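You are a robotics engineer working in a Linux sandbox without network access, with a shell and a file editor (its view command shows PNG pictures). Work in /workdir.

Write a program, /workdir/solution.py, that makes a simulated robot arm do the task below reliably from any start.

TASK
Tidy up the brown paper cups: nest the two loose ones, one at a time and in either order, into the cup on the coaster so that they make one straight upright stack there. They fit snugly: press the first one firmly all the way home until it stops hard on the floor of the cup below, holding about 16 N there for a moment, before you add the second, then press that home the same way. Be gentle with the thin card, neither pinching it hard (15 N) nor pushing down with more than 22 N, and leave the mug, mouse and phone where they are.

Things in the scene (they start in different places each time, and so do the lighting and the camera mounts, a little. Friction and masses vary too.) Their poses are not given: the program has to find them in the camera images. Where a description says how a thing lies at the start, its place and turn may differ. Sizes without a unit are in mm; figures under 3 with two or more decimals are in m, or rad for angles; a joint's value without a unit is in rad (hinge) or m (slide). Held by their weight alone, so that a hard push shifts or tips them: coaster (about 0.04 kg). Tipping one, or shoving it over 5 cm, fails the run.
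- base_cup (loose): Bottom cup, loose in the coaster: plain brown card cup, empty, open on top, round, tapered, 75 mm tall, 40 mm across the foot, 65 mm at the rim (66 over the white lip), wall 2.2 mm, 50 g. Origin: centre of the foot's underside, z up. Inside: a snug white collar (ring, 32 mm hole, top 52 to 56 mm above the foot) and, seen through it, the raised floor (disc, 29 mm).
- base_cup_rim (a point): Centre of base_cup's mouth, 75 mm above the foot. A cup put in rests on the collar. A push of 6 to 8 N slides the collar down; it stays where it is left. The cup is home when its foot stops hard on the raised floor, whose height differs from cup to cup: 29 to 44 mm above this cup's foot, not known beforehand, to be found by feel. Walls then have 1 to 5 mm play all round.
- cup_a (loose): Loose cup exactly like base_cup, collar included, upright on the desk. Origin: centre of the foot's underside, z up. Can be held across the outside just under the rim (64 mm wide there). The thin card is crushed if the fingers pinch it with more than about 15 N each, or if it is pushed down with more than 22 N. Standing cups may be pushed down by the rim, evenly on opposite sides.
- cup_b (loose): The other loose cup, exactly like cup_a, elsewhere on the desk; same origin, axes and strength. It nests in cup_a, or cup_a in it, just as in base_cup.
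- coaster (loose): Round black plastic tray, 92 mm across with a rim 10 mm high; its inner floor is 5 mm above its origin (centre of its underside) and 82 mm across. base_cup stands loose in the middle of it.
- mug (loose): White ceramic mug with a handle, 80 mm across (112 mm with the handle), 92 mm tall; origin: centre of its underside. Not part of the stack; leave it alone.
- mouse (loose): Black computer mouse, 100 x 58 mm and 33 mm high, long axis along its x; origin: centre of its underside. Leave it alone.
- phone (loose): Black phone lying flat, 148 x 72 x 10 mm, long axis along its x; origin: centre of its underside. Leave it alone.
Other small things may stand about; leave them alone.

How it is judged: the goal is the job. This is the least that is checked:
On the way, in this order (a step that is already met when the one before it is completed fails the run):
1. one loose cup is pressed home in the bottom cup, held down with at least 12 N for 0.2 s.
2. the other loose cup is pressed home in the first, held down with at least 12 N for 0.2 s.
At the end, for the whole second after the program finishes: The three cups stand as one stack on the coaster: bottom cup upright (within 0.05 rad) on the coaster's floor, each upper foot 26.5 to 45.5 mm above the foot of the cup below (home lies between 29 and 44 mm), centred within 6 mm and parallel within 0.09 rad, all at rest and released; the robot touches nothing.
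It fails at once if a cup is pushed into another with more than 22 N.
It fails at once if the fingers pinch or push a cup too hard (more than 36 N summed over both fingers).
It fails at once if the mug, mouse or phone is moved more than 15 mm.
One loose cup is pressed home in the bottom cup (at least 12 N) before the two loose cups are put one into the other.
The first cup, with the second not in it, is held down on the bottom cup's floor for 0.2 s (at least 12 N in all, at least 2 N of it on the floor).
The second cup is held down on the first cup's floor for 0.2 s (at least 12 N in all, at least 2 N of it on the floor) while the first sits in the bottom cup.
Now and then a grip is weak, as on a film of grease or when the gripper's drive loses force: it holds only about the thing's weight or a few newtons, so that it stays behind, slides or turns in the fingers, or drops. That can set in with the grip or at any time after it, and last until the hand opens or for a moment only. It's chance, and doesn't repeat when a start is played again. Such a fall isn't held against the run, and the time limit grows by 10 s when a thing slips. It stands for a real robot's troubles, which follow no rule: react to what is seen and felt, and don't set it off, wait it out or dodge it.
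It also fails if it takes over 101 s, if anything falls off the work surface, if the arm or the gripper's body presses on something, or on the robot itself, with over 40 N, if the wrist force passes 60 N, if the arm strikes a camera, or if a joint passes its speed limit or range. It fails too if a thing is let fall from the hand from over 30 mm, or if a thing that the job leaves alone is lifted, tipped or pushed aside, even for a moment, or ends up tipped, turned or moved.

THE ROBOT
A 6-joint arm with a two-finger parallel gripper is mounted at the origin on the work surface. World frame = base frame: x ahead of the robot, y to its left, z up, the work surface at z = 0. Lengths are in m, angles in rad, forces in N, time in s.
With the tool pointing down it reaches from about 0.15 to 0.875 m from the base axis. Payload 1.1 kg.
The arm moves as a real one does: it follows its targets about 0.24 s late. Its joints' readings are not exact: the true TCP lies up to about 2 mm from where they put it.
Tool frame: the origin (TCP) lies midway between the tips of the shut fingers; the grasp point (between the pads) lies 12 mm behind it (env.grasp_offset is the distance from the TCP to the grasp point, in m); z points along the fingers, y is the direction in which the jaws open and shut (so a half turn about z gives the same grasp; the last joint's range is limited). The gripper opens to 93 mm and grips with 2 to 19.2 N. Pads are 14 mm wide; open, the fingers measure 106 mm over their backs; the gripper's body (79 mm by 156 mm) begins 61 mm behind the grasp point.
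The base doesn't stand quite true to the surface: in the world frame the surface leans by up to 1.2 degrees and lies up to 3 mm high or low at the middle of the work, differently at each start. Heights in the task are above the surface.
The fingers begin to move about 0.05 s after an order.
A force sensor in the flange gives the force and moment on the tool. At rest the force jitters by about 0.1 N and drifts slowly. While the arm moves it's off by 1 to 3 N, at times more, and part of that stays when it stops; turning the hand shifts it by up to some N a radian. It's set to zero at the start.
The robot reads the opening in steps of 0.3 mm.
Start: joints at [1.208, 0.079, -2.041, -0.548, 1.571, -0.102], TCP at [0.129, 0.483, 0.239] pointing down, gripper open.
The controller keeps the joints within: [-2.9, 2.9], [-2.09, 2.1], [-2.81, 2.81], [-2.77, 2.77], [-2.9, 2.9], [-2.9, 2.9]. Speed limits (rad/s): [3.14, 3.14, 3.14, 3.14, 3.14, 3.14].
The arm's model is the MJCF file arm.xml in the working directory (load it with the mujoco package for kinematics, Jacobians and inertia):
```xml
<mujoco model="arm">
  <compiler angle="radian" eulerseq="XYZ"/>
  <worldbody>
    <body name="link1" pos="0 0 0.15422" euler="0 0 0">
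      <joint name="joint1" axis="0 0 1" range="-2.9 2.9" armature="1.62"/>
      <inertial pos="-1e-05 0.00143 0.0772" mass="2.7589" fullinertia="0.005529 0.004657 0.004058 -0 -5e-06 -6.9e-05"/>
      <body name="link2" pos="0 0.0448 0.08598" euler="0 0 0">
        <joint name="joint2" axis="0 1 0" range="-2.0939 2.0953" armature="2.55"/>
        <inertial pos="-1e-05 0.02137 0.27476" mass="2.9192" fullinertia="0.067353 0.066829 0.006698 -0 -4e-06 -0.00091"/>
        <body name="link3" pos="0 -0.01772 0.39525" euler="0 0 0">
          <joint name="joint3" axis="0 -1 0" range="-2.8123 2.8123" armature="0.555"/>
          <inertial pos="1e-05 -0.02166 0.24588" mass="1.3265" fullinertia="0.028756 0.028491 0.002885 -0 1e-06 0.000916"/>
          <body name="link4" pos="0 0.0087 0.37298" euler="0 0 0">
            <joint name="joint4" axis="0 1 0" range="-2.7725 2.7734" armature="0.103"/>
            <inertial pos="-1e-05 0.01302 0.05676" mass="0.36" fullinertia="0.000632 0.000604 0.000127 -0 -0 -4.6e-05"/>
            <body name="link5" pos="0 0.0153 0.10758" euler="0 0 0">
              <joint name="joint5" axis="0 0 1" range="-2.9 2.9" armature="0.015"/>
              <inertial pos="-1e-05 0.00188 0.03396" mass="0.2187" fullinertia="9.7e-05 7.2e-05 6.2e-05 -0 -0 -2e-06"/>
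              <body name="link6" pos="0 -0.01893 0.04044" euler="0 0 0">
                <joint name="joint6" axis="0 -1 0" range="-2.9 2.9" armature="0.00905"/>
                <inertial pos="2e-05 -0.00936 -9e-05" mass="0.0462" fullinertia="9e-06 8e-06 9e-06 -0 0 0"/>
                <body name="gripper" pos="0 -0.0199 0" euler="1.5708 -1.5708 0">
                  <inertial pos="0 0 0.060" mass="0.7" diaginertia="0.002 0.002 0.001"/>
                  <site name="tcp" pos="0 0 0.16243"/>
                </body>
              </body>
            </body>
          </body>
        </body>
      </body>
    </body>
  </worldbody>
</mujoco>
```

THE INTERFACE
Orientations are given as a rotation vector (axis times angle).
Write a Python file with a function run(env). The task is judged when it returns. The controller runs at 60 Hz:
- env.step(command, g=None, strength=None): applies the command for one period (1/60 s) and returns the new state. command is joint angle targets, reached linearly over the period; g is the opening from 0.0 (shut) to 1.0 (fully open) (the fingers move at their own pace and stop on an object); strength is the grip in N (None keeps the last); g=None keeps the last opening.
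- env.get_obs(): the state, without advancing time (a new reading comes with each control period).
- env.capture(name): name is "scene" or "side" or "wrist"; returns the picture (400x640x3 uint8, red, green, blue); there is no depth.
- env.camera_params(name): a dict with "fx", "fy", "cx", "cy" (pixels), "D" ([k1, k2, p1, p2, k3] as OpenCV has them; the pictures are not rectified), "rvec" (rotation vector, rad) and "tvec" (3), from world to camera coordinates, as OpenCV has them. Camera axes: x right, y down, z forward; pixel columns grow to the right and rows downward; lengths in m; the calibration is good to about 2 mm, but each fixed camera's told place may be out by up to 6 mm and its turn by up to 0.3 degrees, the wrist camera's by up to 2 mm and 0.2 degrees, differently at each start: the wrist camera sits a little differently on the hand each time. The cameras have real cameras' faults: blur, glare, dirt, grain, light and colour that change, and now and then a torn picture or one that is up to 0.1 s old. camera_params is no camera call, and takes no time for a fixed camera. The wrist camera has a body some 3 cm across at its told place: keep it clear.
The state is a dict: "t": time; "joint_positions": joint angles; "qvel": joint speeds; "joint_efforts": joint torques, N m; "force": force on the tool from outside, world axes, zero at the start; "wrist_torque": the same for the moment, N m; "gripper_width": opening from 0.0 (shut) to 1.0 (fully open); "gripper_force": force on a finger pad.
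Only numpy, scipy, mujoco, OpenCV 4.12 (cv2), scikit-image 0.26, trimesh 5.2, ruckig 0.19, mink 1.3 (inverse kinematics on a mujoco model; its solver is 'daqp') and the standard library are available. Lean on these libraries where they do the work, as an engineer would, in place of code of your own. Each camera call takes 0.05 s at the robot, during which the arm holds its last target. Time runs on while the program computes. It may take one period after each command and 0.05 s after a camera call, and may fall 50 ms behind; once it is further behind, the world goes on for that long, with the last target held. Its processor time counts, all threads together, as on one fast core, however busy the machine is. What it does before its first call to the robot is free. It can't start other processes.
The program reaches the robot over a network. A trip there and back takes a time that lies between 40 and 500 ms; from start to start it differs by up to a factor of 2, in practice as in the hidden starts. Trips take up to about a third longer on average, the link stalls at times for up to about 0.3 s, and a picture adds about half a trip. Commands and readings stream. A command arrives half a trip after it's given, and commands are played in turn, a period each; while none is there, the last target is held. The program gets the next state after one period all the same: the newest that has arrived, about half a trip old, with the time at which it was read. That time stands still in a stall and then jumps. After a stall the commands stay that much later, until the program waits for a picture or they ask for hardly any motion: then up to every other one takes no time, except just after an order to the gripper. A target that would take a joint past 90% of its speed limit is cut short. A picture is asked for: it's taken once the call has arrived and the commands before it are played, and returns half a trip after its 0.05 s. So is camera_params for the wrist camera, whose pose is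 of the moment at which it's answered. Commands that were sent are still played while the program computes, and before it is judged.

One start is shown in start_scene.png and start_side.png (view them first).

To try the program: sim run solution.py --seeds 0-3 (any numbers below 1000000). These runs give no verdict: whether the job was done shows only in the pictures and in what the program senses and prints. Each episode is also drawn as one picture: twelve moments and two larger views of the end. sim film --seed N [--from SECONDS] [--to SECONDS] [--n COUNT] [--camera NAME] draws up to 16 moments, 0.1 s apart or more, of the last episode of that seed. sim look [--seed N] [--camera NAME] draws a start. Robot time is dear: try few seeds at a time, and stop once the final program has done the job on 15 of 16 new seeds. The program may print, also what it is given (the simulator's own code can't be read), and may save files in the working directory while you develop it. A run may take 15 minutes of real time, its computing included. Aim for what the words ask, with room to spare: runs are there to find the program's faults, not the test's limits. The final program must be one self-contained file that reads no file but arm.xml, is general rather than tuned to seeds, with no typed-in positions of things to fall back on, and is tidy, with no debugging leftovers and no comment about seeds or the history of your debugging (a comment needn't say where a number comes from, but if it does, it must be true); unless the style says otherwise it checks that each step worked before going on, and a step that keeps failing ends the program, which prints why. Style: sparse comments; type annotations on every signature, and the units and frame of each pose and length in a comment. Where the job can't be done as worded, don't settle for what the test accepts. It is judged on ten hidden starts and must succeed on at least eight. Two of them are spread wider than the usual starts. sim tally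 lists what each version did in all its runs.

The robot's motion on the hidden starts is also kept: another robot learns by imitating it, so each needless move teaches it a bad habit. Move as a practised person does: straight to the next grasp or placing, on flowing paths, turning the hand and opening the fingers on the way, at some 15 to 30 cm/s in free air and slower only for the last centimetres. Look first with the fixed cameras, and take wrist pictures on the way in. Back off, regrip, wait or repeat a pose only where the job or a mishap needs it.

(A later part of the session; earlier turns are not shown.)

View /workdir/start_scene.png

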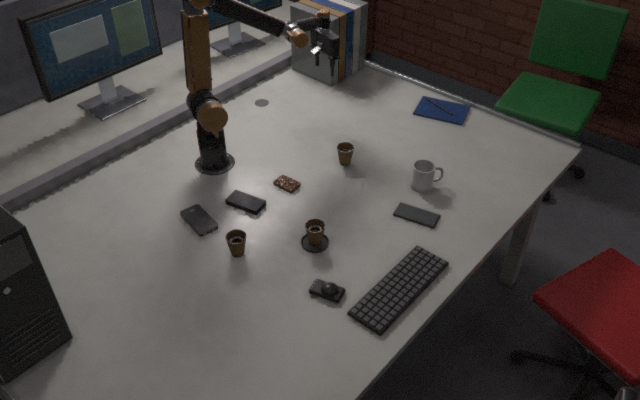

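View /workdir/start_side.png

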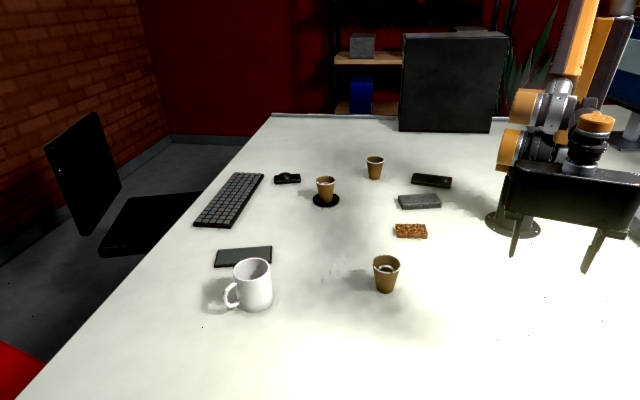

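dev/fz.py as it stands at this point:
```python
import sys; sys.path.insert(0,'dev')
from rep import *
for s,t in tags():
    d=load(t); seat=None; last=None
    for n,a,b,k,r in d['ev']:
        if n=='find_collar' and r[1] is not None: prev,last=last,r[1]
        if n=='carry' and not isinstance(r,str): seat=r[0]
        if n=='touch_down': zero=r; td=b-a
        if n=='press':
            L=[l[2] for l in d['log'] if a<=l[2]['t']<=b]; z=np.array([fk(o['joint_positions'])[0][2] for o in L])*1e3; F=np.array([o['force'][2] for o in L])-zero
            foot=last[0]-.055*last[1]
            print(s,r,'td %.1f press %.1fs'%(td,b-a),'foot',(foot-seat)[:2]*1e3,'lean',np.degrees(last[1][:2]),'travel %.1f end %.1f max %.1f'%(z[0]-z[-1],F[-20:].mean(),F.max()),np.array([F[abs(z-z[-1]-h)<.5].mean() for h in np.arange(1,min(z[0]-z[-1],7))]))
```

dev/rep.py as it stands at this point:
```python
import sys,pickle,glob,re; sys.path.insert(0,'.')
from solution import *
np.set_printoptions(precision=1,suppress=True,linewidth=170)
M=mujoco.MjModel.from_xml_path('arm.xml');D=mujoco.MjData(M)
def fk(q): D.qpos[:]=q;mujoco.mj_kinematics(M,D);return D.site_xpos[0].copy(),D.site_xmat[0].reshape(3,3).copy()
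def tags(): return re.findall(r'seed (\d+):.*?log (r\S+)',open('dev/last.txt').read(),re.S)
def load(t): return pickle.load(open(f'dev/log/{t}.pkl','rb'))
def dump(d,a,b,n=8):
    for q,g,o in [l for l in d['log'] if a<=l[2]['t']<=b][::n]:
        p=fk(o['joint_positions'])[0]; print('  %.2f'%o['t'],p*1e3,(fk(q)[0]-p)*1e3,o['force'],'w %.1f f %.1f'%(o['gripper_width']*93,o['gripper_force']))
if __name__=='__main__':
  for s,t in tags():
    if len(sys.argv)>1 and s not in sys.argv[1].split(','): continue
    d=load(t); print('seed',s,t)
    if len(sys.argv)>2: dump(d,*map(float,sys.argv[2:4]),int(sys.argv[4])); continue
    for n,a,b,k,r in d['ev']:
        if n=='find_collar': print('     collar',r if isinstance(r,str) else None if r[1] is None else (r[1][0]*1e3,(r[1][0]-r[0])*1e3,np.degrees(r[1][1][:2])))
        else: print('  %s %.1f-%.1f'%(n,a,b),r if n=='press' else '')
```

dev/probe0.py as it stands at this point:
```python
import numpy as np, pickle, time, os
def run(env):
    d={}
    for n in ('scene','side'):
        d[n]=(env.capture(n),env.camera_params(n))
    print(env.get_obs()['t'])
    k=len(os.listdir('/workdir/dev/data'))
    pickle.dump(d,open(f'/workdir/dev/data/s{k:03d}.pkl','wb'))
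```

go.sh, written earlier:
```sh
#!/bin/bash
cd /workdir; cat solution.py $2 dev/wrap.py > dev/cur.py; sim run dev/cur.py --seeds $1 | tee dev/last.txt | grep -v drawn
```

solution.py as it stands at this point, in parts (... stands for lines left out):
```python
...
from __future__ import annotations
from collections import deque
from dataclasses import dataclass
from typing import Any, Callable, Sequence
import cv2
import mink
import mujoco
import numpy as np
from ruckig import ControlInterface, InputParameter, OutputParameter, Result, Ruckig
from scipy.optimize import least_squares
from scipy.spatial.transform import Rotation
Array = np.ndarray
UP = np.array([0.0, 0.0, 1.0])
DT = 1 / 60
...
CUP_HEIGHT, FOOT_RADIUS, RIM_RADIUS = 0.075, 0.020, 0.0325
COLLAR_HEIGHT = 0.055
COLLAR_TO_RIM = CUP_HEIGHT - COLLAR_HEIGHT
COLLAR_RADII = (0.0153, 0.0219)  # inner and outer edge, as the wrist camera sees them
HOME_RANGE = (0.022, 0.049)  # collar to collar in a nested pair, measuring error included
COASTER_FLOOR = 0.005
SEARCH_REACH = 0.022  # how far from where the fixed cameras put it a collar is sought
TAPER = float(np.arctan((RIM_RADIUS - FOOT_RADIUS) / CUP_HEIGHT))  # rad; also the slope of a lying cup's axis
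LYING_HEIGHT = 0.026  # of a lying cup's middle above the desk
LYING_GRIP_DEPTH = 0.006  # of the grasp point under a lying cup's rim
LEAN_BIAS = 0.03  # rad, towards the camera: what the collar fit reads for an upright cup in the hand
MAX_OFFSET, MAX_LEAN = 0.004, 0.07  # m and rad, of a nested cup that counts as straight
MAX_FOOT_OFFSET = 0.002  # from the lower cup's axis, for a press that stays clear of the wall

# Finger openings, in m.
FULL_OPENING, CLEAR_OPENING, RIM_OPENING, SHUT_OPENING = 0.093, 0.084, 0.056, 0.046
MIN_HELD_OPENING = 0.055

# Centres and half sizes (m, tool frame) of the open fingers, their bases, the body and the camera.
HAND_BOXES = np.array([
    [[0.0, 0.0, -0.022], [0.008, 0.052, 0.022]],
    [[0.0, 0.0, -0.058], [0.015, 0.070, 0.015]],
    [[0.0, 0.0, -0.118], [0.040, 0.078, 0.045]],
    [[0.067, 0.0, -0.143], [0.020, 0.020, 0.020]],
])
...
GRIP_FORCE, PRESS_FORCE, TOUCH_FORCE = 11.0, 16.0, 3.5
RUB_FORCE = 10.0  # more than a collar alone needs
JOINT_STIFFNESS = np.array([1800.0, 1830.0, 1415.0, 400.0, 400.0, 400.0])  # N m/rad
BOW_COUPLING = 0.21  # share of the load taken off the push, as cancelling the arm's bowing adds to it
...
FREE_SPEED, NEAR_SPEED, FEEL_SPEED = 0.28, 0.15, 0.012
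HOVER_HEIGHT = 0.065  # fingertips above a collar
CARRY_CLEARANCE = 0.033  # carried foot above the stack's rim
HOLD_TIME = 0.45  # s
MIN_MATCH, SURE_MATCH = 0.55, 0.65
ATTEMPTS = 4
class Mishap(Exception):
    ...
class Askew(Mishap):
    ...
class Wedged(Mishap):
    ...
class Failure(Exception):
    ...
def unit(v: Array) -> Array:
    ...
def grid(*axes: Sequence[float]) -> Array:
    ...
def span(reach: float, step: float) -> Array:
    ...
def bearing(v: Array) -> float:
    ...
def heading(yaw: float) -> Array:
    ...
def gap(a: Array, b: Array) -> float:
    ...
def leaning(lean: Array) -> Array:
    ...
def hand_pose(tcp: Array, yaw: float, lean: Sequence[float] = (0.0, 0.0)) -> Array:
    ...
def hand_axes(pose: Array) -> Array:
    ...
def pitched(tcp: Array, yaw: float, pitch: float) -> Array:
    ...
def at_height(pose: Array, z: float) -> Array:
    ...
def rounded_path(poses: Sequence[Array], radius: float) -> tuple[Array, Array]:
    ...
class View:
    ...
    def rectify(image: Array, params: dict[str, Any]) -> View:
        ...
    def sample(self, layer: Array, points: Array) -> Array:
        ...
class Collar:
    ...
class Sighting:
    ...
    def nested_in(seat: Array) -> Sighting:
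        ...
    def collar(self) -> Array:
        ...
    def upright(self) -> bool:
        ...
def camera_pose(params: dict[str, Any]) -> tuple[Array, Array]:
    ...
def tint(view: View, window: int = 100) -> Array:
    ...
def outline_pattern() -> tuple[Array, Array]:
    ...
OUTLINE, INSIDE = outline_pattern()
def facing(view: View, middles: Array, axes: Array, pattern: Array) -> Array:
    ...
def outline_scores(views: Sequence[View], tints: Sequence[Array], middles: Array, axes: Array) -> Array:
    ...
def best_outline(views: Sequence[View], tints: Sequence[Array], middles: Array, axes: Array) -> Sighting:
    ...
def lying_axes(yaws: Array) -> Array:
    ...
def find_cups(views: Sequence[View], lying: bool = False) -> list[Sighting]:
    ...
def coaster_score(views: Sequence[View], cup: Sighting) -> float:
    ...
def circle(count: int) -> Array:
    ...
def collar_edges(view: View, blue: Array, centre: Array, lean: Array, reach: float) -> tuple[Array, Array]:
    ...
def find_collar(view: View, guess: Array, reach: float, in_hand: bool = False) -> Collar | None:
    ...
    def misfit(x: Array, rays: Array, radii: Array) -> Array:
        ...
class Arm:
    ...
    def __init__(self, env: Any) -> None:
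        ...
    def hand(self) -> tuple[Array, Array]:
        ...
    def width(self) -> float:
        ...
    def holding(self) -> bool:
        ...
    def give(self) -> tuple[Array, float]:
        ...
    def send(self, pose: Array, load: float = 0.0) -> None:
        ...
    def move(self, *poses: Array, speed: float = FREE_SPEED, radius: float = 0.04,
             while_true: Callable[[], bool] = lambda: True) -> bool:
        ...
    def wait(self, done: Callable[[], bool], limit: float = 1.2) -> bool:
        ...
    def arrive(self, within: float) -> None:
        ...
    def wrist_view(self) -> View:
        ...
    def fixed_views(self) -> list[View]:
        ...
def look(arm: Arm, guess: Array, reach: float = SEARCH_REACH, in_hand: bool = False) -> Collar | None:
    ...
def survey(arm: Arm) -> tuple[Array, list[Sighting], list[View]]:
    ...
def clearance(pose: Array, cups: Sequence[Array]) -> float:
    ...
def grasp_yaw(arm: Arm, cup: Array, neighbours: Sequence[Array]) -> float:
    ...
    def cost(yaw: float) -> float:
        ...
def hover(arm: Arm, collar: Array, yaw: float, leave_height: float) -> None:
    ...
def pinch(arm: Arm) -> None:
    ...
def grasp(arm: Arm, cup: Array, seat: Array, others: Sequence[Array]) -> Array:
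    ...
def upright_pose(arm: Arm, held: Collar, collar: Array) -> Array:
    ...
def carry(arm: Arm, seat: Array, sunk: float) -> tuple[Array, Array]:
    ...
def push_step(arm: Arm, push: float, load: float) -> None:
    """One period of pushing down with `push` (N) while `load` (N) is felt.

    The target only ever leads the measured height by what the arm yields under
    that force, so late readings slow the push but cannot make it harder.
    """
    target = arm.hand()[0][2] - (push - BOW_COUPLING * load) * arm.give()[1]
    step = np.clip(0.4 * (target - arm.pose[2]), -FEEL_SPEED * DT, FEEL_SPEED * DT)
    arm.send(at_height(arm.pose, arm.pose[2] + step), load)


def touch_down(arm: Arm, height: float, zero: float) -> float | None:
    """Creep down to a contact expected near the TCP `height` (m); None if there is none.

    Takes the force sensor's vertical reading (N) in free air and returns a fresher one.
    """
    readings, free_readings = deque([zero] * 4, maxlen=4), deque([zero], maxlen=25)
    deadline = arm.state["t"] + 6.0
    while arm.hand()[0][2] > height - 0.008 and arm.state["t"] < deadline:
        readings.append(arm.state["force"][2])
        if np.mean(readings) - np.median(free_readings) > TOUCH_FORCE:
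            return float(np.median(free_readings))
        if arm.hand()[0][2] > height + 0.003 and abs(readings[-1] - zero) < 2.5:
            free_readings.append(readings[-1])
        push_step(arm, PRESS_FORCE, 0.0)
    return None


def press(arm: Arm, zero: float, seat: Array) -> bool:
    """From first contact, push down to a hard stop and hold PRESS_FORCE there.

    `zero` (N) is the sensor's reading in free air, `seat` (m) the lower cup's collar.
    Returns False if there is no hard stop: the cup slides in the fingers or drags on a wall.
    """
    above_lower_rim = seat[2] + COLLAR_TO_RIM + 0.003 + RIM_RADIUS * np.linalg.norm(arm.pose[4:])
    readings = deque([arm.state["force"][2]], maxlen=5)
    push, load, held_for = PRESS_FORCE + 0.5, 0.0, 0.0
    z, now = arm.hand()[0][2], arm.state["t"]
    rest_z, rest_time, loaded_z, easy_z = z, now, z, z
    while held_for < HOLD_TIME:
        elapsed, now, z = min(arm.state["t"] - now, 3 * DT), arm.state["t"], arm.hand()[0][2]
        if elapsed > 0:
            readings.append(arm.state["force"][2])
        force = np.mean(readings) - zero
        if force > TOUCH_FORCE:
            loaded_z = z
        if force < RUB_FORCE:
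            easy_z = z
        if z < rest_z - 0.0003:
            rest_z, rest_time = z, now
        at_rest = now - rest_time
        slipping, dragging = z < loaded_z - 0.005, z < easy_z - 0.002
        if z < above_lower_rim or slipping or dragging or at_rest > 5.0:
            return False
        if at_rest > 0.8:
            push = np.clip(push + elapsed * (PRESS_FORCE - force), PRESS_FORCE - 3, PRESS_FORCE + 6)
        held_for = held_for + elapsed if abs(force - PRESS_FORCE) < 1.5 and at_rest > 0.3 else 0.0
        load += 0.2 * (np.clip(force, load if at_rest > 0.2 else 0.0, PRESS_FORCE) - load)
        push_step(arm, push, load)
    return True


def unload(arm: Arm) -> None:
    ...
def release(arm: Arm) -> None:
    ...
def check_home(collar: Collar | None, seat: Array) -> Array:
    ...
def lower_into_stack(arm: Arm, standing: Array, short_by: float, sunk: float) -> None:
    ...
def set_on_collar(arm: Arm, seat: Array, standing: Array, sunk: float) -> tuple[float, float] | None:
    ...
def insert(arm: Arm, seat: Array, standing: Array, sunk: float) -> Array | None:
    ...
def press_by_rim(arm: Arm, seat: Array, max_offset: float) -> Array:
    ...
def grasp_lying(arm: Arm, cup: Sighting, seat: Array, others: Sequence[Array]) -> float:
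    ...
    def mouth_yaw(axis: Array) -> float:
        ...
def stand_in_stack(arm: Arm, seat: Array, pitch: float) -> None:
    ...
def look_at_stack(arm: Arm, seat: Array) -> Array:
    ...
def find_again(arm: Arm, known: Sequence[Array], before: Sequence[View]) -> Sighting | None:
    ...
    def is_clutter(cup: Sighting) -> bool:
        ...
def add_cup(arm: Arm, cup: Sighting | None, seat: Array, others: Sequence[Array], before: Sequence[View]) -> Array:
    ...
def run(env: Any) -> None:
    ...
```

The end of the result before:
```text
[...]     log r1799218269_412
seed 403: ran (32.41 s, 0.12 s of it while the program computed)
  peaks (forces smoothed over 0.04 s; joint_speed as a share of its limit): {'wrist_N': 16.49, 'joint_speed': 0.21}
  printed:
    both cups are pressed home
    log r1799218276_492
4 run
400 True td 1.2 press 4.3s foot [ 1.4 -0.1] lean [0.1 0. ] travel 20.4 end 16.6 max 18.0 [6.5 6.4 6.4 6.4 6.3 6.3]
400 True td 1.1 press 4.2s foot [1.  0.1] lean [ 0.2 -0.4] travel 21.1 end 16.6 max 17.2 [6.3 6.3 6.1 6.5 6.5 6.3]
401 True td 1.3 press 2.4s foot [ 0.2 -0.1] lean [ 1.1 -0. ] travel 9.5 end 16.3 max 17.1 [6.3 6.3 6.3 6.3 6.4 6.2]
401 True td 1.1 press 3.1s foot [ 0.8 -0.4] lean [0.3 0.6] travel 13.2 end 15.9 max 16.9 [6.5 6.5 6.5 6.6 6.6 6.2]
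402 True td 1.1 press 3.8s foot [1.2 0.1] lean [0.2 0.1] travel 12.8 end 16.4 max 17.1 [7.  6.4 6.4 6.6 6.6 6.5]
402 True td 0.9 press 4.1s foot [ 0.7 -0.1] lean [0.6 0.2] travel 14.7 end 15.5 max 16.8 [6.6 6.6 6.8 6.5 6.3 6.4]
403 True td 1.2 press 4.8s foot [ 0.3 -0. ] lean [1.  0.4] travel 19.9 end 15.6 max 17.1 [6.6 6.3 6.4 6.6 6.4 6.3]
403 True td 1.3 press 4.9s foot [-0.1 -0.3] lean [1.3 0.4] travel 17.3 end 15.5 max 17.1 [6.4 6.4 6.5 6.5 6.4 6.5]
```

```bash
cd /workdir; python - <<'E'
s=open('solution.py').read()
def rep(a,b):
    global s
    assert s.count(a)==1,a; s=s.replace(a,b)
rep("push_step(arm, PRESS_FORCE, 0.0)","push_step(arm, PRESS_FORCE + 0.5, TOUCH_FORCE)")
rep("PRESS_FORCE + 0.5, 0.0, 0.0","PRESS_FORCE + 0.5, TOUCH_FORCE, 0.0")
rep("MAX_FOOT_OFFSET = 0.002 ","MAX_FOOT_OFFSET = 0.0022 ")
rep("PRESS_FORCE) < 1.5","PRESS_FORCE) < 1.2")
rep("while `load` (N) is felt.","while bracing for `load` (N).")
open('solution.py','w').write(s)
E
cat > dev/h_wedge.py <<'E'

_soc=set_on_collar; _n=[0]
def set_on_collar(arm,seat,st,sunk):
    global MAX_FOOT_OFFSET,MAX_LEAN
    _n[0]+=1
    if _n[0]>1: return _soc(arm,seat,st,sunk)
    keep=MAX_FOOT_OFFSET,MAX_LEAN; MAX_FOOT_OFFSET,MAX_LEAN=1,1
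    r=_soc(arm,seat,st+np.r_[-.001,0,0,0,0,-.13],sunk); MAX_FOOT_OFFSET,MAX_LEAN=keep
    return r
E
dev/go.sh 303 dev/h_wedge.py; python dev/fz.py 2>/dev/null; python dev/rep.py | grep -v -E 'hover|pinch|release'; dev/go.sh 3 dev/h_a.py; python dev/fz.py 2>/dev/null
```

```text
seed 303: ran (43.26 s, 0.16 s of it while the program computed)
  peaks (forces smoothed over 0.04 s; joint_speed as a share of its limit): {'wrist_N': 16.72, 'joint_speed': 0.3}
  printed:
    the cup is not straight in the stack; lifting it to centre it afresh
    both cups are pressed home
    log r1799218391_540
1 run
303 True td 1.0 press 6.2s foot [4.3 0.8] lean [-4.9 -0.9] travel 16.9 end 15.2 max 15.4 [10.6  9.8  8.7  7.5  7.1  6.6]
303 True td 1.0 press 1.2s foot [-0.2 -0.2] lean [0.8 0. ] travel 0.3 end 16.3 max 16.7 []
303 True td 1.2 press 4.1s foot [-0.4 -0.4] lean [0.9 0.2] travel 17.7 end 16.8 max 17.3 [6.4 6.6 6.5 6.4 6.5 6.7]
seed 303 r1799218391_540
  survey 0.1-0.6 
     collar (array([315.9, 330. ,  54.6]), array([3.8, 7.6, 4.9]), array([0., 0.]))
  grasp 0.6-4.1 
     collar (array([542.8, -22.1,  57.3]), array([ 2.4,  6.8, -1. ]), array([-0.,  0.]))
     collar (array([524.7, -28.2, 164.1]), array([-0.5, -0.6,  3.8]), array([0.4, 0. ]))
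  carry 4.1-7.3 
  touch_down 8.4-9.4 
     collar (array([542.5, -22.2, 110.5]), array([ 0. , -0.7, -1.3]), array([-4.9, -0.9]))
  press 9.7-15.9 True
     collar (array([541.8, -22.2,  94.3]), array([-1.3, -0.6, -1.4]), array([-4.1, -1. ]))
  insert 7.3-16.9 
     collar (array([540.4, -22.3,  91.6]), array([-2.5, -0.1, -8.7]), array([-0., -0.]))
  grasp 16.9-19.8 
     collar (array([541.4, -22.1,  38.3]), array([-1.4, -0. ,  1.6]), array([0., 0.]))
     collar (array([529.3, -22. , 166.3]), array([ 1.4, -0.4,  7.5]), array([-4.9, -0.9]))
  carry 19.8-21.2 
  touch_down 22.4-23.4 
     collar (array([542. , -22.3,  91.8]), array([ 2.2, -0.5,  3.1]), array([0.8, 0. ]))
  press 23.7-24.9 True
     collar (array([541.6, -21. ,  91.7]), array([0.8, 0.8, 1.7]), array([1.6, 1.3]))
  insert 21.2-25.9 
     collar (array([ 416.8, -378.1,   54.4]), array([2.8, 5.7, 0.4]), array([0., 0.]))
  grasp 25.9-30.0 
     collar (array([541.6, -21.2,  92.7]), array([ 0. , -0.2,  1. ]), array([0., 0.]))
     collar (array([526. , -21.4, 198.8]), array([-0.4, -0.7,  5.1]), array([-0.5,  0.3]))
  carry 30.0-33.0 
  touch_down 34.0-35.2 
     collar (array([542.1, -21.4, 143.4]), array([-0.1, -0.8,  0.5]), array([0.9, 0.2]))
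  press 35.5-39.5 True
     collar (array([540.3, -20.1, 125.5]), array([-2.4,  0.6, -0.6]), array([0.2, 1. ]))
  insert 33.0-40.4 
     collar (array([540.9, -20.3, 127.9]), array([ 0.6, -0.3,  2.4]), array([0., 0.]))
seed 3: ran (37.61 s, 0.1 s of it while the program computed)
  peaks (forces smoothed over 0.04 s; joint_speed as a share of its limit): {'wrist_N': 18.29, 'joint_speed': 0.22}
  printed:
    the cup slid or dragged in the grip; trying to press it by the rim
    both cups are pressed home
    log r1799218469_451
1 run
3 False td 1.2 press 5.8s foot [0.7 0. ] lean [-0.  -0.1] travel 29.7 end 6.6 max 7.1 [6.6 6.3 6.3 6.4 6.  5.7]
3 True td 1.6 press 1.3s foot [-1.7  0.3] lean [0. 0.] travel 0.5 end 16.7 max 18.6 []
3 True td 0.5 press 3.4s foot [-0.   0.2] lean [-0.5 -0.3] travel 10.4 end 15.6 max 16.7 [5.8 5.6 5.6 5.7 5.7 5.8]
```

```bash
cd /workdir; cat dev/h_wedge.py > dev/h_wedge2.py; cat >> dev/h_wedge2.py <<'E'
_carry=carry
def carry(arm,seat,sunk):
    r=_carry(arm,seat,sunk)
    if sunk: raise Wedged("forced")
    return r
E
dev/go.sh 303 dev/h_wedge2.py; python dev/rep.py | grep -v -E 'hover|pinch|release' | sed -n 10,32p
```

```bash
cd /workdir; md5sum solution.py; sim run solution.py --seeds 500-507 | tee dev/final1.txt | grep -v drawn
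```

```text
seed 303: ran (29.37 s, 0.05 s of it while the program computed)
  peaks (forces smoothed over 0.04 s; joint_speed as a share of its limit): {'wrist_N': 11.94, 'joint_speed': 0.25}
  printed:
    the cup slid or dragged in the grip; trying to press it by the rim
    the cup stands off centre; lifting it to centre it afresh
    the cups are wedged together; putting them back to press by the rim
    stopped: the cup found no firm stop
    log r1799218556_540
1 run
  press 9.5-12.3 False
  insert 7.2-13.0 
     collar (array([537.6, -21.6,  93.2]), array([-5.1,  0.5, -7.1]), array([-0.,  0.]))
  press_by_rim 13.0-14.2 
     collar (array([538.4, -21.4,  93.3]), array([-4.3,  0.6, -7. ]), array([-0.,  0.]))
  grasp 14.2-16.2 
     collar None
     collar (array([529.7, -22. , 168.9]), array([ 1.9, -0.6, 10.1]), array([-6.1, -0. ]))
     collar None
     collar (array([529.1, -22. , 169.2]), array([ 1.4, -0.6, 10. ]), array([-7.9, -0.2]))
     collar None
     collar (array([517.2, -21.6, 169.2]), array([ 1.3, -0.6,  9.9]), array([-7.8, -0.1]))
     collar None
     collar (array([517.1, -21.6, 169.3]), array([ 1.4, -0.6, 10. ]), array([-7.8, -0.1]))
  carry 16.2-19.3 
     collar (array([537.9, -20.9,  94. ]), array([-4.8,  1.2, -6.3]), array([-0.,  0.]))
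  touch_down 23.4-24.2 
  press 24.2-26.8 False
  press_by_rim 21.1-27.9
```

```text
db184983020f1aa71e065931a32b73c7  solution.py
seed 500: ran (45.45 s, 0.07 s of it while the program computed)
  peaks (forces smoothed over 0.04 s; joint_speed as a share of its limit): {'wrist_N': 17.94, 'joint_speed': 0.21}
  printed:
    the cup slid or dragged in the grip; trying to press it by the rim
    both cups are pressed home
seed 501: ran (2.88 s, 0.11 s of it while the program computed)
  peaks (forces smoothed over 0.04 s; joint_speed as a share of its limit): {'wrist_N': 0.02, 'joint_speed': 0.0}
  printed:
    stopped: cannot see three cups with one of them on the coaster
seed 502: ran (22.93 s, 0.26 s of it while the program computed)
  peaks (forces smoothed over 0.04 s; joint_speed as a share of its limit): {'wrist_N': 15.32, 'joint_speed': 0.55}
  printed:
    the cup has shifted in the fingers; setting it down afresh
    the cup has shifted in the fingers; setting it down afresh
    the cup has shifted in the fingers; setting it down afresh
    the cup will not stand centred; lifting it to centre it afresh
    no upright cup under the hand; looking for the cup again
    stopped: the stack is no longer standing
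seed 503: ran (33.88 s, 0.07 s of it while the program computed)
  peaks (forces smoothed over 0.04 s; joint_speed as a share of its limit): {'wrist_N': 17.81, 'joint_speed': 0.19}
  printed:
    both cups are pressed home
seed 504: ran (22.24 s, 0.57 s of it while the program computed)
  peaks (forces smoothed over 0.04 s; joint_speed as a share of its limit): {'wrist_N': 12.93, 'joint_speed': 0.66}
  printed:
    the cup has shifted in the fingers; setting it down afresh
    the cup has shifted in the fingers; setting it down afresh
    the cup has shifted in the fingers; setting it down afresh
    the cup will not stand centred; lifting it to centre it afresh
    no upright cup under the hand; looking for the cup again
    stopped: the stack is no longer standing
seed 505: ran (31.36 s, 0.07 s of it while the program computed)
  peaks (forces smoothed over 0.04 s; joint_speed as a share of its limit): {'wrist_N': 17.1, 'joint_speed': 0.25}
  printed:
    both cups are pressed home
seed 506: ran (35.53 s, 0.06 s of it while the program computed)
  peaks (forces smoothed over 0.04 s; joint_speed as a share of its limit): {'wrist_N': 17.0, 'joint_speed': 0.21}
  printed:
    both cups are pressed home
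seed 507: ran (29.43 s, 0.07 s of it while the program computed)
  peaks (forces smoothed over 0.04 s; joint_speed as a share of its limit): {'wrist_N': 17.2, 'joint_speed': 0.29}
  printed:
    both cups are pressed home
8 run
```

```bash
cd /workdir; for s in 502 504; do sim film --seed $s --from 5.5 --to 17.5 --n 16 --camera wrist > dev/o; cp $(grep -o '/workdir.*png' dev/o) dev/w$s.png; done; cp $(grep -o '/workdir/pics/film.*_502.png' dev/final1.txt) dev/f.png; cp $(grep -o '/workdir/pics/film.*_504.png' dev/final1.txt) dev/f504.png; sim run dev/probe0.py --seeds 501 >/dev/null; python - <<'E'
import sys; sys.path.insert(0,'dev')
from rep import *
import solution
solution.MIN_MATCH=.2
d=pickle.load(open(sorted(glob.glob('dev/data/s*.pkl'))[-1],'rb')); V=[View.rectify(*d[n]) for n in('scene','side')]
for vs in(V,V[:1],V[1:]):
    print([(c.middle*1e3,round(c.score,2),round(coaster_score(V[:1],c),2),round(coaster_score(V[1:],c),2)) for c in find_cups(vs)])
cv2.imwrite('dev/w.png',cv2.resize(np.hstack([v.image for v in V])[...,::-1],None,fx=1.5,fy=1.5))
E
```

View /workdir/dev/w502.png

View /workdir/dev/w504.png

View /workdir/dev/w.png

```text
[(array([ 516.5, -412.2,   44.4]), 0.91, 0.1, 0.0), (array([622.1,  89.1,  38.4]), 0.87, 0.43, 0.01), (array([524.7, 287.7,  35.6]), 0.82, 0.05, 0.0), (array([315.7,  76. ,  28.6]), 0.49, 0.09, 0.0), (array([609.5, 135.6,  45.7]), 0.37, 0.5, 0.0), (array([286.5, 212.3,  48.5]), 0.35, 0.04, 0.0)]
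[(array([ 511.3, -408. ,   35.8]), 0.92, 0.1, 0.0), (array([617.2,  95.1,  31.8]), 0.91, 0.4, 0.0), (array([522.2, 289.8,  34. ]), 0.9, 0.04, 0.0), (array([266. , 233.4,  39.8]), 0.65, 0.01, 0.0), (array([315.2,  71.8,  36. ]), 0.52, 0.12, 0.03), (array([ 457.5, -369.7,   36.7]), 0.45, 0.27, 0.0)]
[(array([622. ,  89.7,  37.3]), 0.53, 0.44, 0.0), (array([317.8,  92.1,  34.5]), 0.5, 0.16, 0.0), (array([609.3, 145.4,  47.8]), 0.41, 0.46, 0.0), (array([297.2, 168. ,  40.8]), 0.37, 0.07, 0.0), (array([256.1,  86.2,  33.4]), 0.33, 0.31, 0.0), (array([ 515.4, -423.9,   38.7]), 0.3, 0.11, 0.0)]
```

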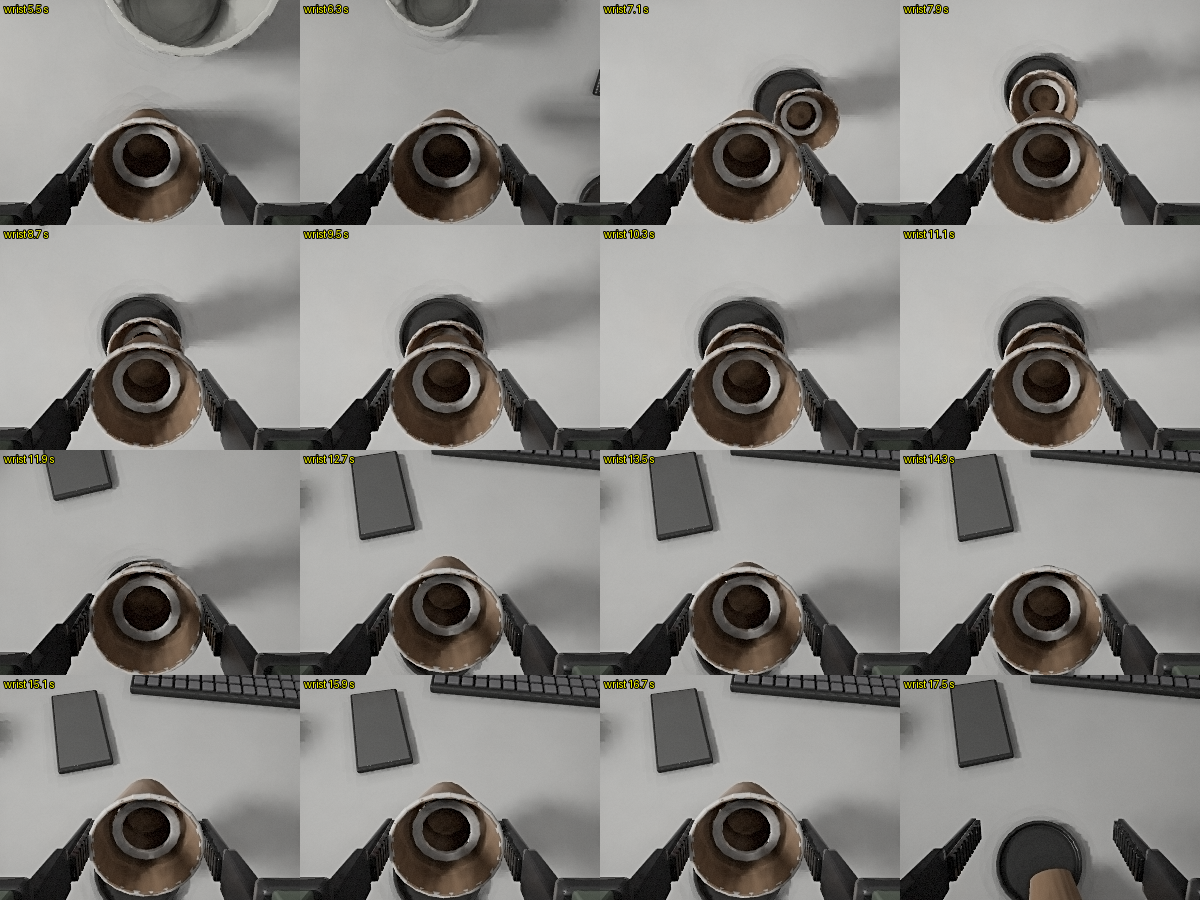

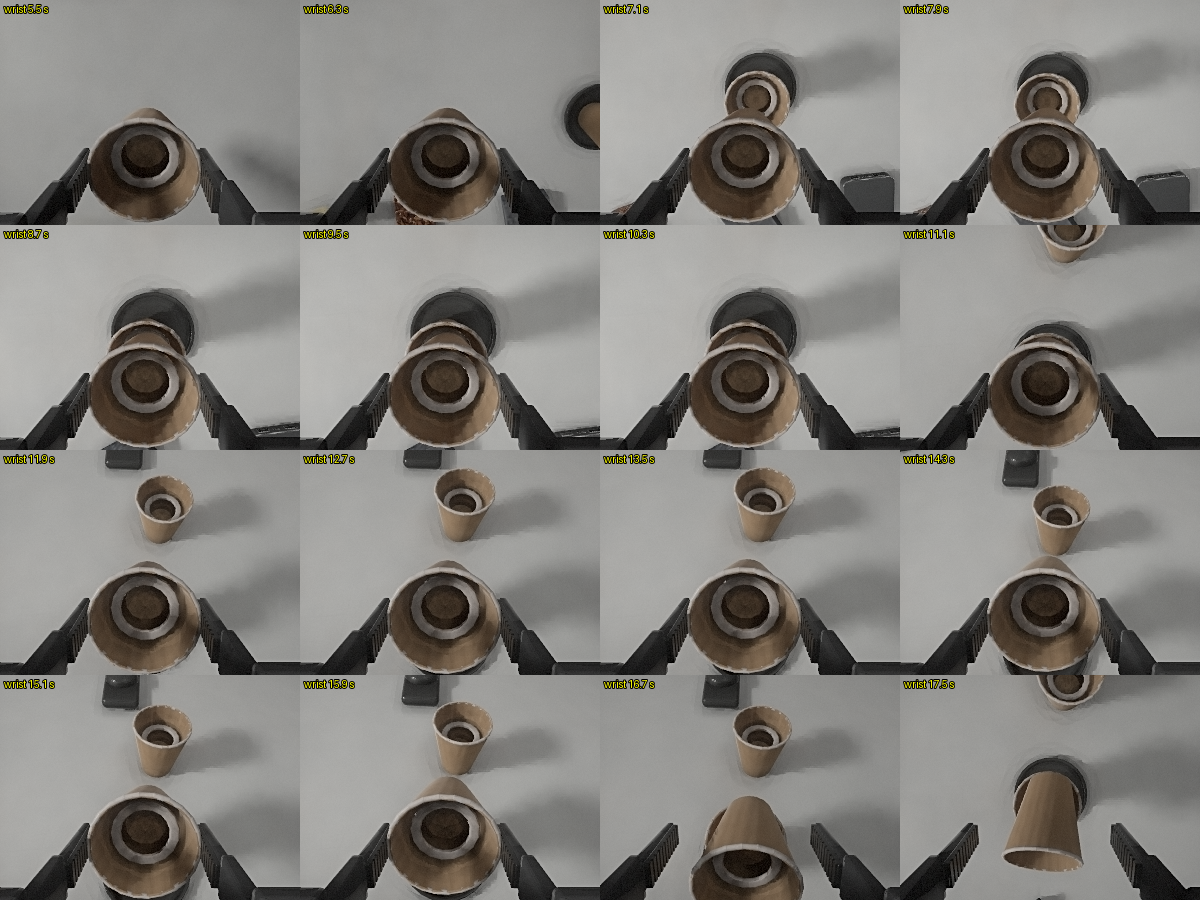

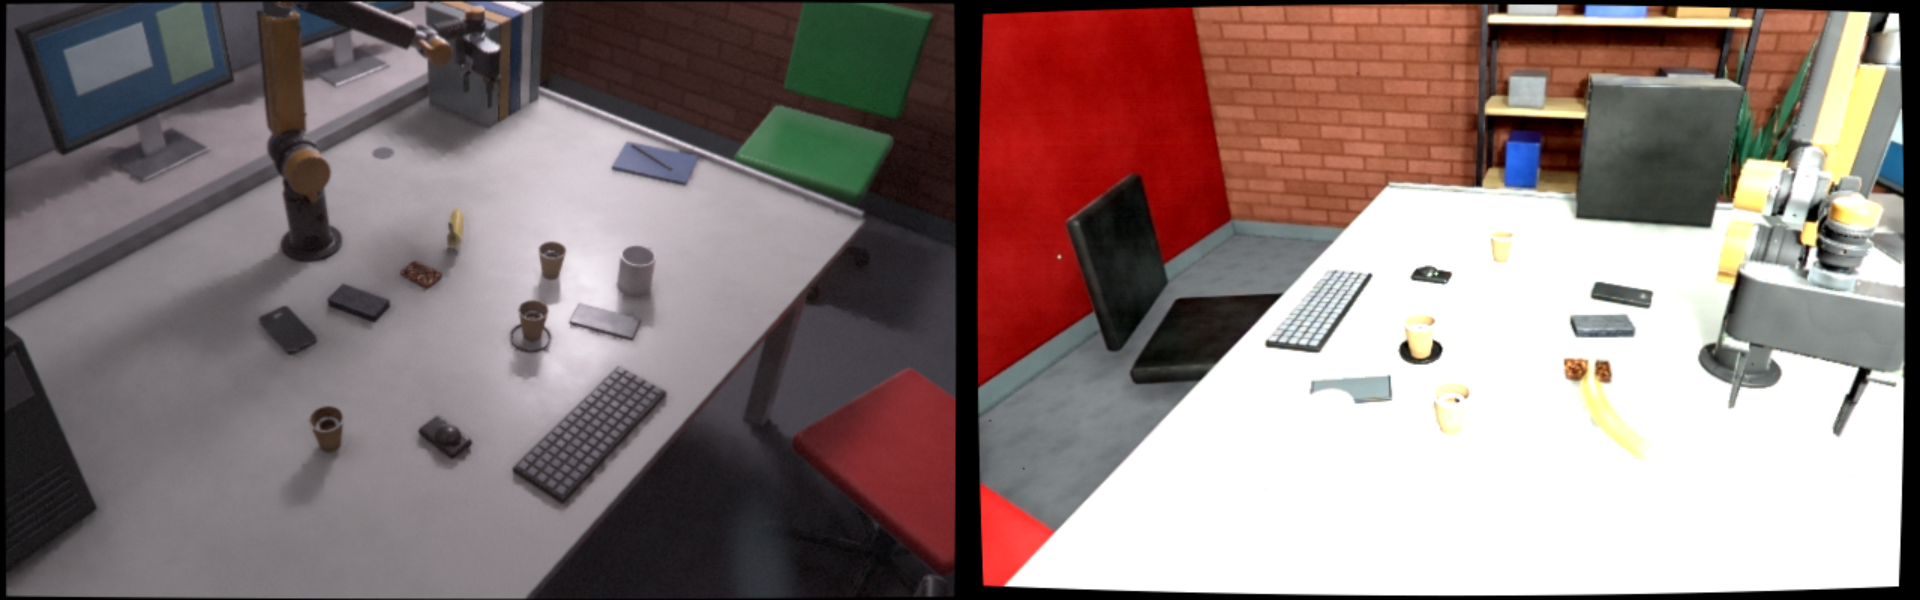

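```bash
cd /workdir; cat > dev/h_stop.py <<'E'

def unload(arm): raise Failure("probe ends")
def press(*a): raise Failure("probe ends")
E
dev/go.sh 502 dev/h_stop.py; python dev/rep.py | grep collar;  dev/go.sh 504 dev/h_stop.py; python dev/rep.py | grep collar
cat > dev/t6.py <<'E'
import sys; sys.path.insert(0,'dev')
from rep import *
def views():
    for f in sorted(glob.glob('dev/data/s*.pkl')):
        d=pickle.load(open(f,'rb')); yield f,[View.rectify(*d[n]) for n in('scene','side')]
    seen=set()
    for f in sorted(glob.glob('dev/log/r*.pkl')):
        d=pickle.load(open(f,'rb')); k=tuple(d['pics'][0][3]['tvec'].round(3))
        if k not in seen: seen.add(k); yield f,[View.rectify(p[1],p[3]) for p in d['pics'][:2]]
def cs(view,cup,q):
    angles = np.linspace(-1.7, 1.7, 12)
    arc = np.c_[np.sin(angles), -np.cos(angles), np.zeros(12)]
    foot = cup.middle - CUP_HEIGHT / 2 * UP
    near, far = (view.sample(view.image, facing(view, foot[None], UP[None], np.vstack([arc * r for r in radii]))).max(-1) for radii in ((.028,.032,.036,.04,.044), (0.06,.068)))
    return np.log((np.median(far) + 10) / (np.percentile(near,q) + 10))
for f,V in views():
    c=find_cups(V); out=[]
    for q in(15,30): out.append(str(np.sort([np.mean([cs(v,x,q) for v in V]) for x in c[:3]])[::-1].round(2).tolist()))
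    print(f[-12:],[round(x.score,2) for x in c],*out)
E
python dev/t6.py
```

```text
seed 502: ran (11.82 s, 0.05 s of it while the program computed)
  peaks (forces smoothed over 0.04 s; joint_speed as a share of its limit): {'wrist_N': 5.98, 'joint_speed': 0.15}
  printed:
    stopped: probe ends
    log r1799218764_553
1 run
     collar (array([560.5, 366.3,  55.7]), array([-1. ,  9.2,  6.4]), array([0., 0.]))
     collar (array([554.8,  68.5,  56.8]), array([0.9, 4.6, 5.4]), array([ 0., -0.]))
     collar (array([538.6,  63.3, 158.2]), array([-0.3,  0.5,  4.8]), array([ 0.4, -0.6]))
     collar (array([554.9,  68.7, 106.9]), array([-0.1,  0.7, -0.6]), array([1.8, 0.2]))
seed 504: ran (11.1 s)
  peaks (forces smoothed over 0.04 s; joint_speed as a share of its limit): {'wrist_N': 6.07, 'joint_speed': 0.19}
  printed:
    the cup has shifted in the fingers; setting it down afresh
    stopped: probe ends
    log r1799218785_440
1 run
     collar (array([483. , 280.9,  56.4]), array([-2.4,  0.3,  0.6]), array([0., 0.]))
     collar (array([ 439. , -154.4,   59.3]), array([-1.3,  1.3, -2.6]), array([ 0., -0.]))
     collar (array([ 426.5, -148.8,  170.1]), array([0.2, 1.3, 6.2]), array([-0.6,  0.2]))
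     collar (array([ 440.7, -154.9,  111.4]), array([2. , 0.8, 1.2]), array([ 39.4, -17.1]))
ata/s000.pkl [0.92, 0.89, 0.78] [1.74, 0.25, 0.22] [1.55, 0.22, 0.17]
ata/s001.pkl [0.93, 0.92, 0.92] [2.15, 0.35, 0.25] [1.81, 0.1, 0.1]
ata/s002.pkl [0.86, 0.74, 0.73] [1.52, 0.25, 0.19] [1.33, 0.19, 0.18]
ata/s003.pkl [0.94, 0.91, 0.84] [1.78, 0.24, 0.23] [1.77, 0.21, 0.2]
ata/s004.pkl [0.88, 0.87, 0.8] [1.61, 0.35, 0.27] [1.43, 0.29, 0.22]
ata/s005.pkl [0.89, 0.87, 0.83] [1.66, 0.29, 0.18] [1.43, 0.11, 0.06]
ata/s006.pkl [0.92, 0.85, 0.73] [1.55, 0.29, 0.25] [1.4, 0.21, 0.21]
ata/s007.pkl [0.91, 0.88, 0.79] [1.19, 0.27, 0.22] [1.1, 0.22, 0.17]
ata/s008.pkl [0.8, 0.8, 0.77] [1.72, 0.33, 0.33] [1.0, 0.25, 0.25]
ata/s009.pkl [0.87, 0.83, 0.81] [1.72, 0.26, 0.26] [1.55, 0.19, 0.14]
ata/s010.pkl [0.94, 0.94, 0.92] [1.89, 0.34, 0.23] [1.85, 0.28, 0.19]
ata/s011.pkl [0.81, 0.69, 0.67] [1.16, 0.26, 0.17] [0.97, 0.16, 0.07]
ata/s012.pkl [0.92, 0.9, 0.9] [1.97, 0.37, 0.24] [1.79, 0.15, 0.09]
ata/s013.pkl [0.94, 0.93, 0.89] [1.91, 0.34, 0.25] [1.88, 0.27, 0.21]
ata/s014.pkl [0.89, 0.88, 0.81] [1.41, 0.23, 0.2] [1.32, 0.18, 0.17]
ata/s015.pkl [0.91, 0.91, 0.88] [1.87, 0.34, 0.29] [1.69, 0.21, 0.12]
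ata/s016.pkl [0.91, 0.87, 0.82] [0.94, 0.24, 0.2] [0.64, 0.2, 0.16]
5361_596.pkl [0.93, 0.92, 0.92] [2.16, 0.34, 0.26] [1.83, 0.1, 0.09]
5381_479.pkl [0.91, 0.89, 0.79] [1.68, 0.24, 0.22] [1.5, 0.22, 0.17]
5469_417.pkl [0.86, 0.74, 0.73] [1.51, 0.24, 0.18] [1.32, 0.18, 0.17]
5469_451.pkl [0.94, 0.91, 0.84] [1.79, 0.24, 0.24] [1.77, 0.21, 0.2]
5469_539.pkl [0.9, 0.86, 0.8] [1.58, 0.29, 0.17] [1.47, 0.12, 0.05]
5474_540.pkl [0.88, 0.86, 0.81] [1.65, 0.35, 0.27] [1.52, 0.31, 0.22]
5523_592.pkl [0.91, 0.85, 0.74] [1.6, 0.26, 0.26] [1.41, 0.21, 0.19]
5533_427.pkl [0.91, 0.88, 0.8] [1.22, 0.27, 0.21] [1.12, 0.22, 0.16]
6874_600.pkl [0.87, 0.83, 0.81] [1.73, 0.28, 0.26] [1.58, 0.18, 0.15]
6909_525.pkl [0.95, 0.93, 0.92] [1.88, 0.36, 0.26] [1.76, 0.3, 0.2]
7044_445.pkl [0.92, 0.88, 0.8] [1.21, 0.28, 0.26] [1.15, 0.25, 0.21]
7047_533.pkl [0.94, 0.89, 0.77, 0.58] [1.32, 0.29, 0.25] [1.23, 0.2, 0.19]
7049_574.pkl [0.91, 0.9, 0.85] [1.44, 0.23, 0.21] [1.29, 0.19, 0.17]
7057_487.pkl [0.91, 0.9, 0.87] [1.97, 0.33, 0.27] [1.79, 0.28, 0.21]
7100_648.pkl [0.91, 0.89, 0.88] [1.8, 0.37, 0.23] [1.56, 0.29, 0.16]
7101_532.pkl [0.84, 0.76, 0.7] [1.04, 0.22, 0.2] [0.92, 0.19, 0.17]
7105_600.pkl [0.9, 0.88, 0.79] [1.33, 0.23, 0.1] [1.17, 0.17, 0.06]
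7114_534.pkl [0.94, 0.92, 0.91] [1.76, 0.31, 0.25] [1.7, 0.24, 0.19]
7362_586.pkl [0.92, 0.91, 0.9] [1.88, 0.42, 0.25] [1.66, 0.16, 0.13]
7371_467.pkl [0.81, 0.7, 0.64] [1.2, 0.23, 0.18] [1.01, 0.18, 0.09]
7729_644.pkl [0.88, 0.86, 0.85, 0.61] [1.72, 0.22, 0.2] [1.7, 0.18, 0.09]
7731_521.pkl [0.93, 0.9, 0.85] [1.97, 0.33, 0.23] [1.84, 0.28, 0.19]
7732_451.pkl [0.93, 0.91, 0.9] [1.67, 0.28, 0.23] [1.54, 0.25, 0.19]
7741_627.pkl [0.95, 0.93, 0.79] [1.43, 0.31, 0.24] [1.32, 0.27, 0.2]
7995_487.pkl [0.93, 0.91, 0.84] [1.68, 0.23, 0.22] [1.67, 0.19, 0.18]
7998_540.pkl [0.94, 0.93, 0.92] [1.75, 0.29, 0.27] [1.62, 0.21, 0.21]
8262_597.pkl [0.92, 0.91, 0.87] [1.53, 0.42, 0.25] [1.46, 0.36, 0.2]
8269_412.pkl [0.93, 0.93, 0.75] [1.29, 0.31, 0.22] [1.2, 0.27, 0.19]
8273_570.pkl [0.92, 0.9, 0.81] [1.42, 0.3, 0.26] [1.29, 0.26, 0.21]
8276_492.pkl [0.95, 0.86, 0.81] [1.68, 0.31, 0.22] [1.6, 0.26, 0.19]
8764_553.pkl [0.91, 0.88, 0.85] [1.8, 0.26, 0.26] [1.65, 0.2, 0.19]
8785_440.pkl [0.88, 0.88, 0.78] [1.36, 0.24, 0.23] [0.92, 0.21, 0.2]
```

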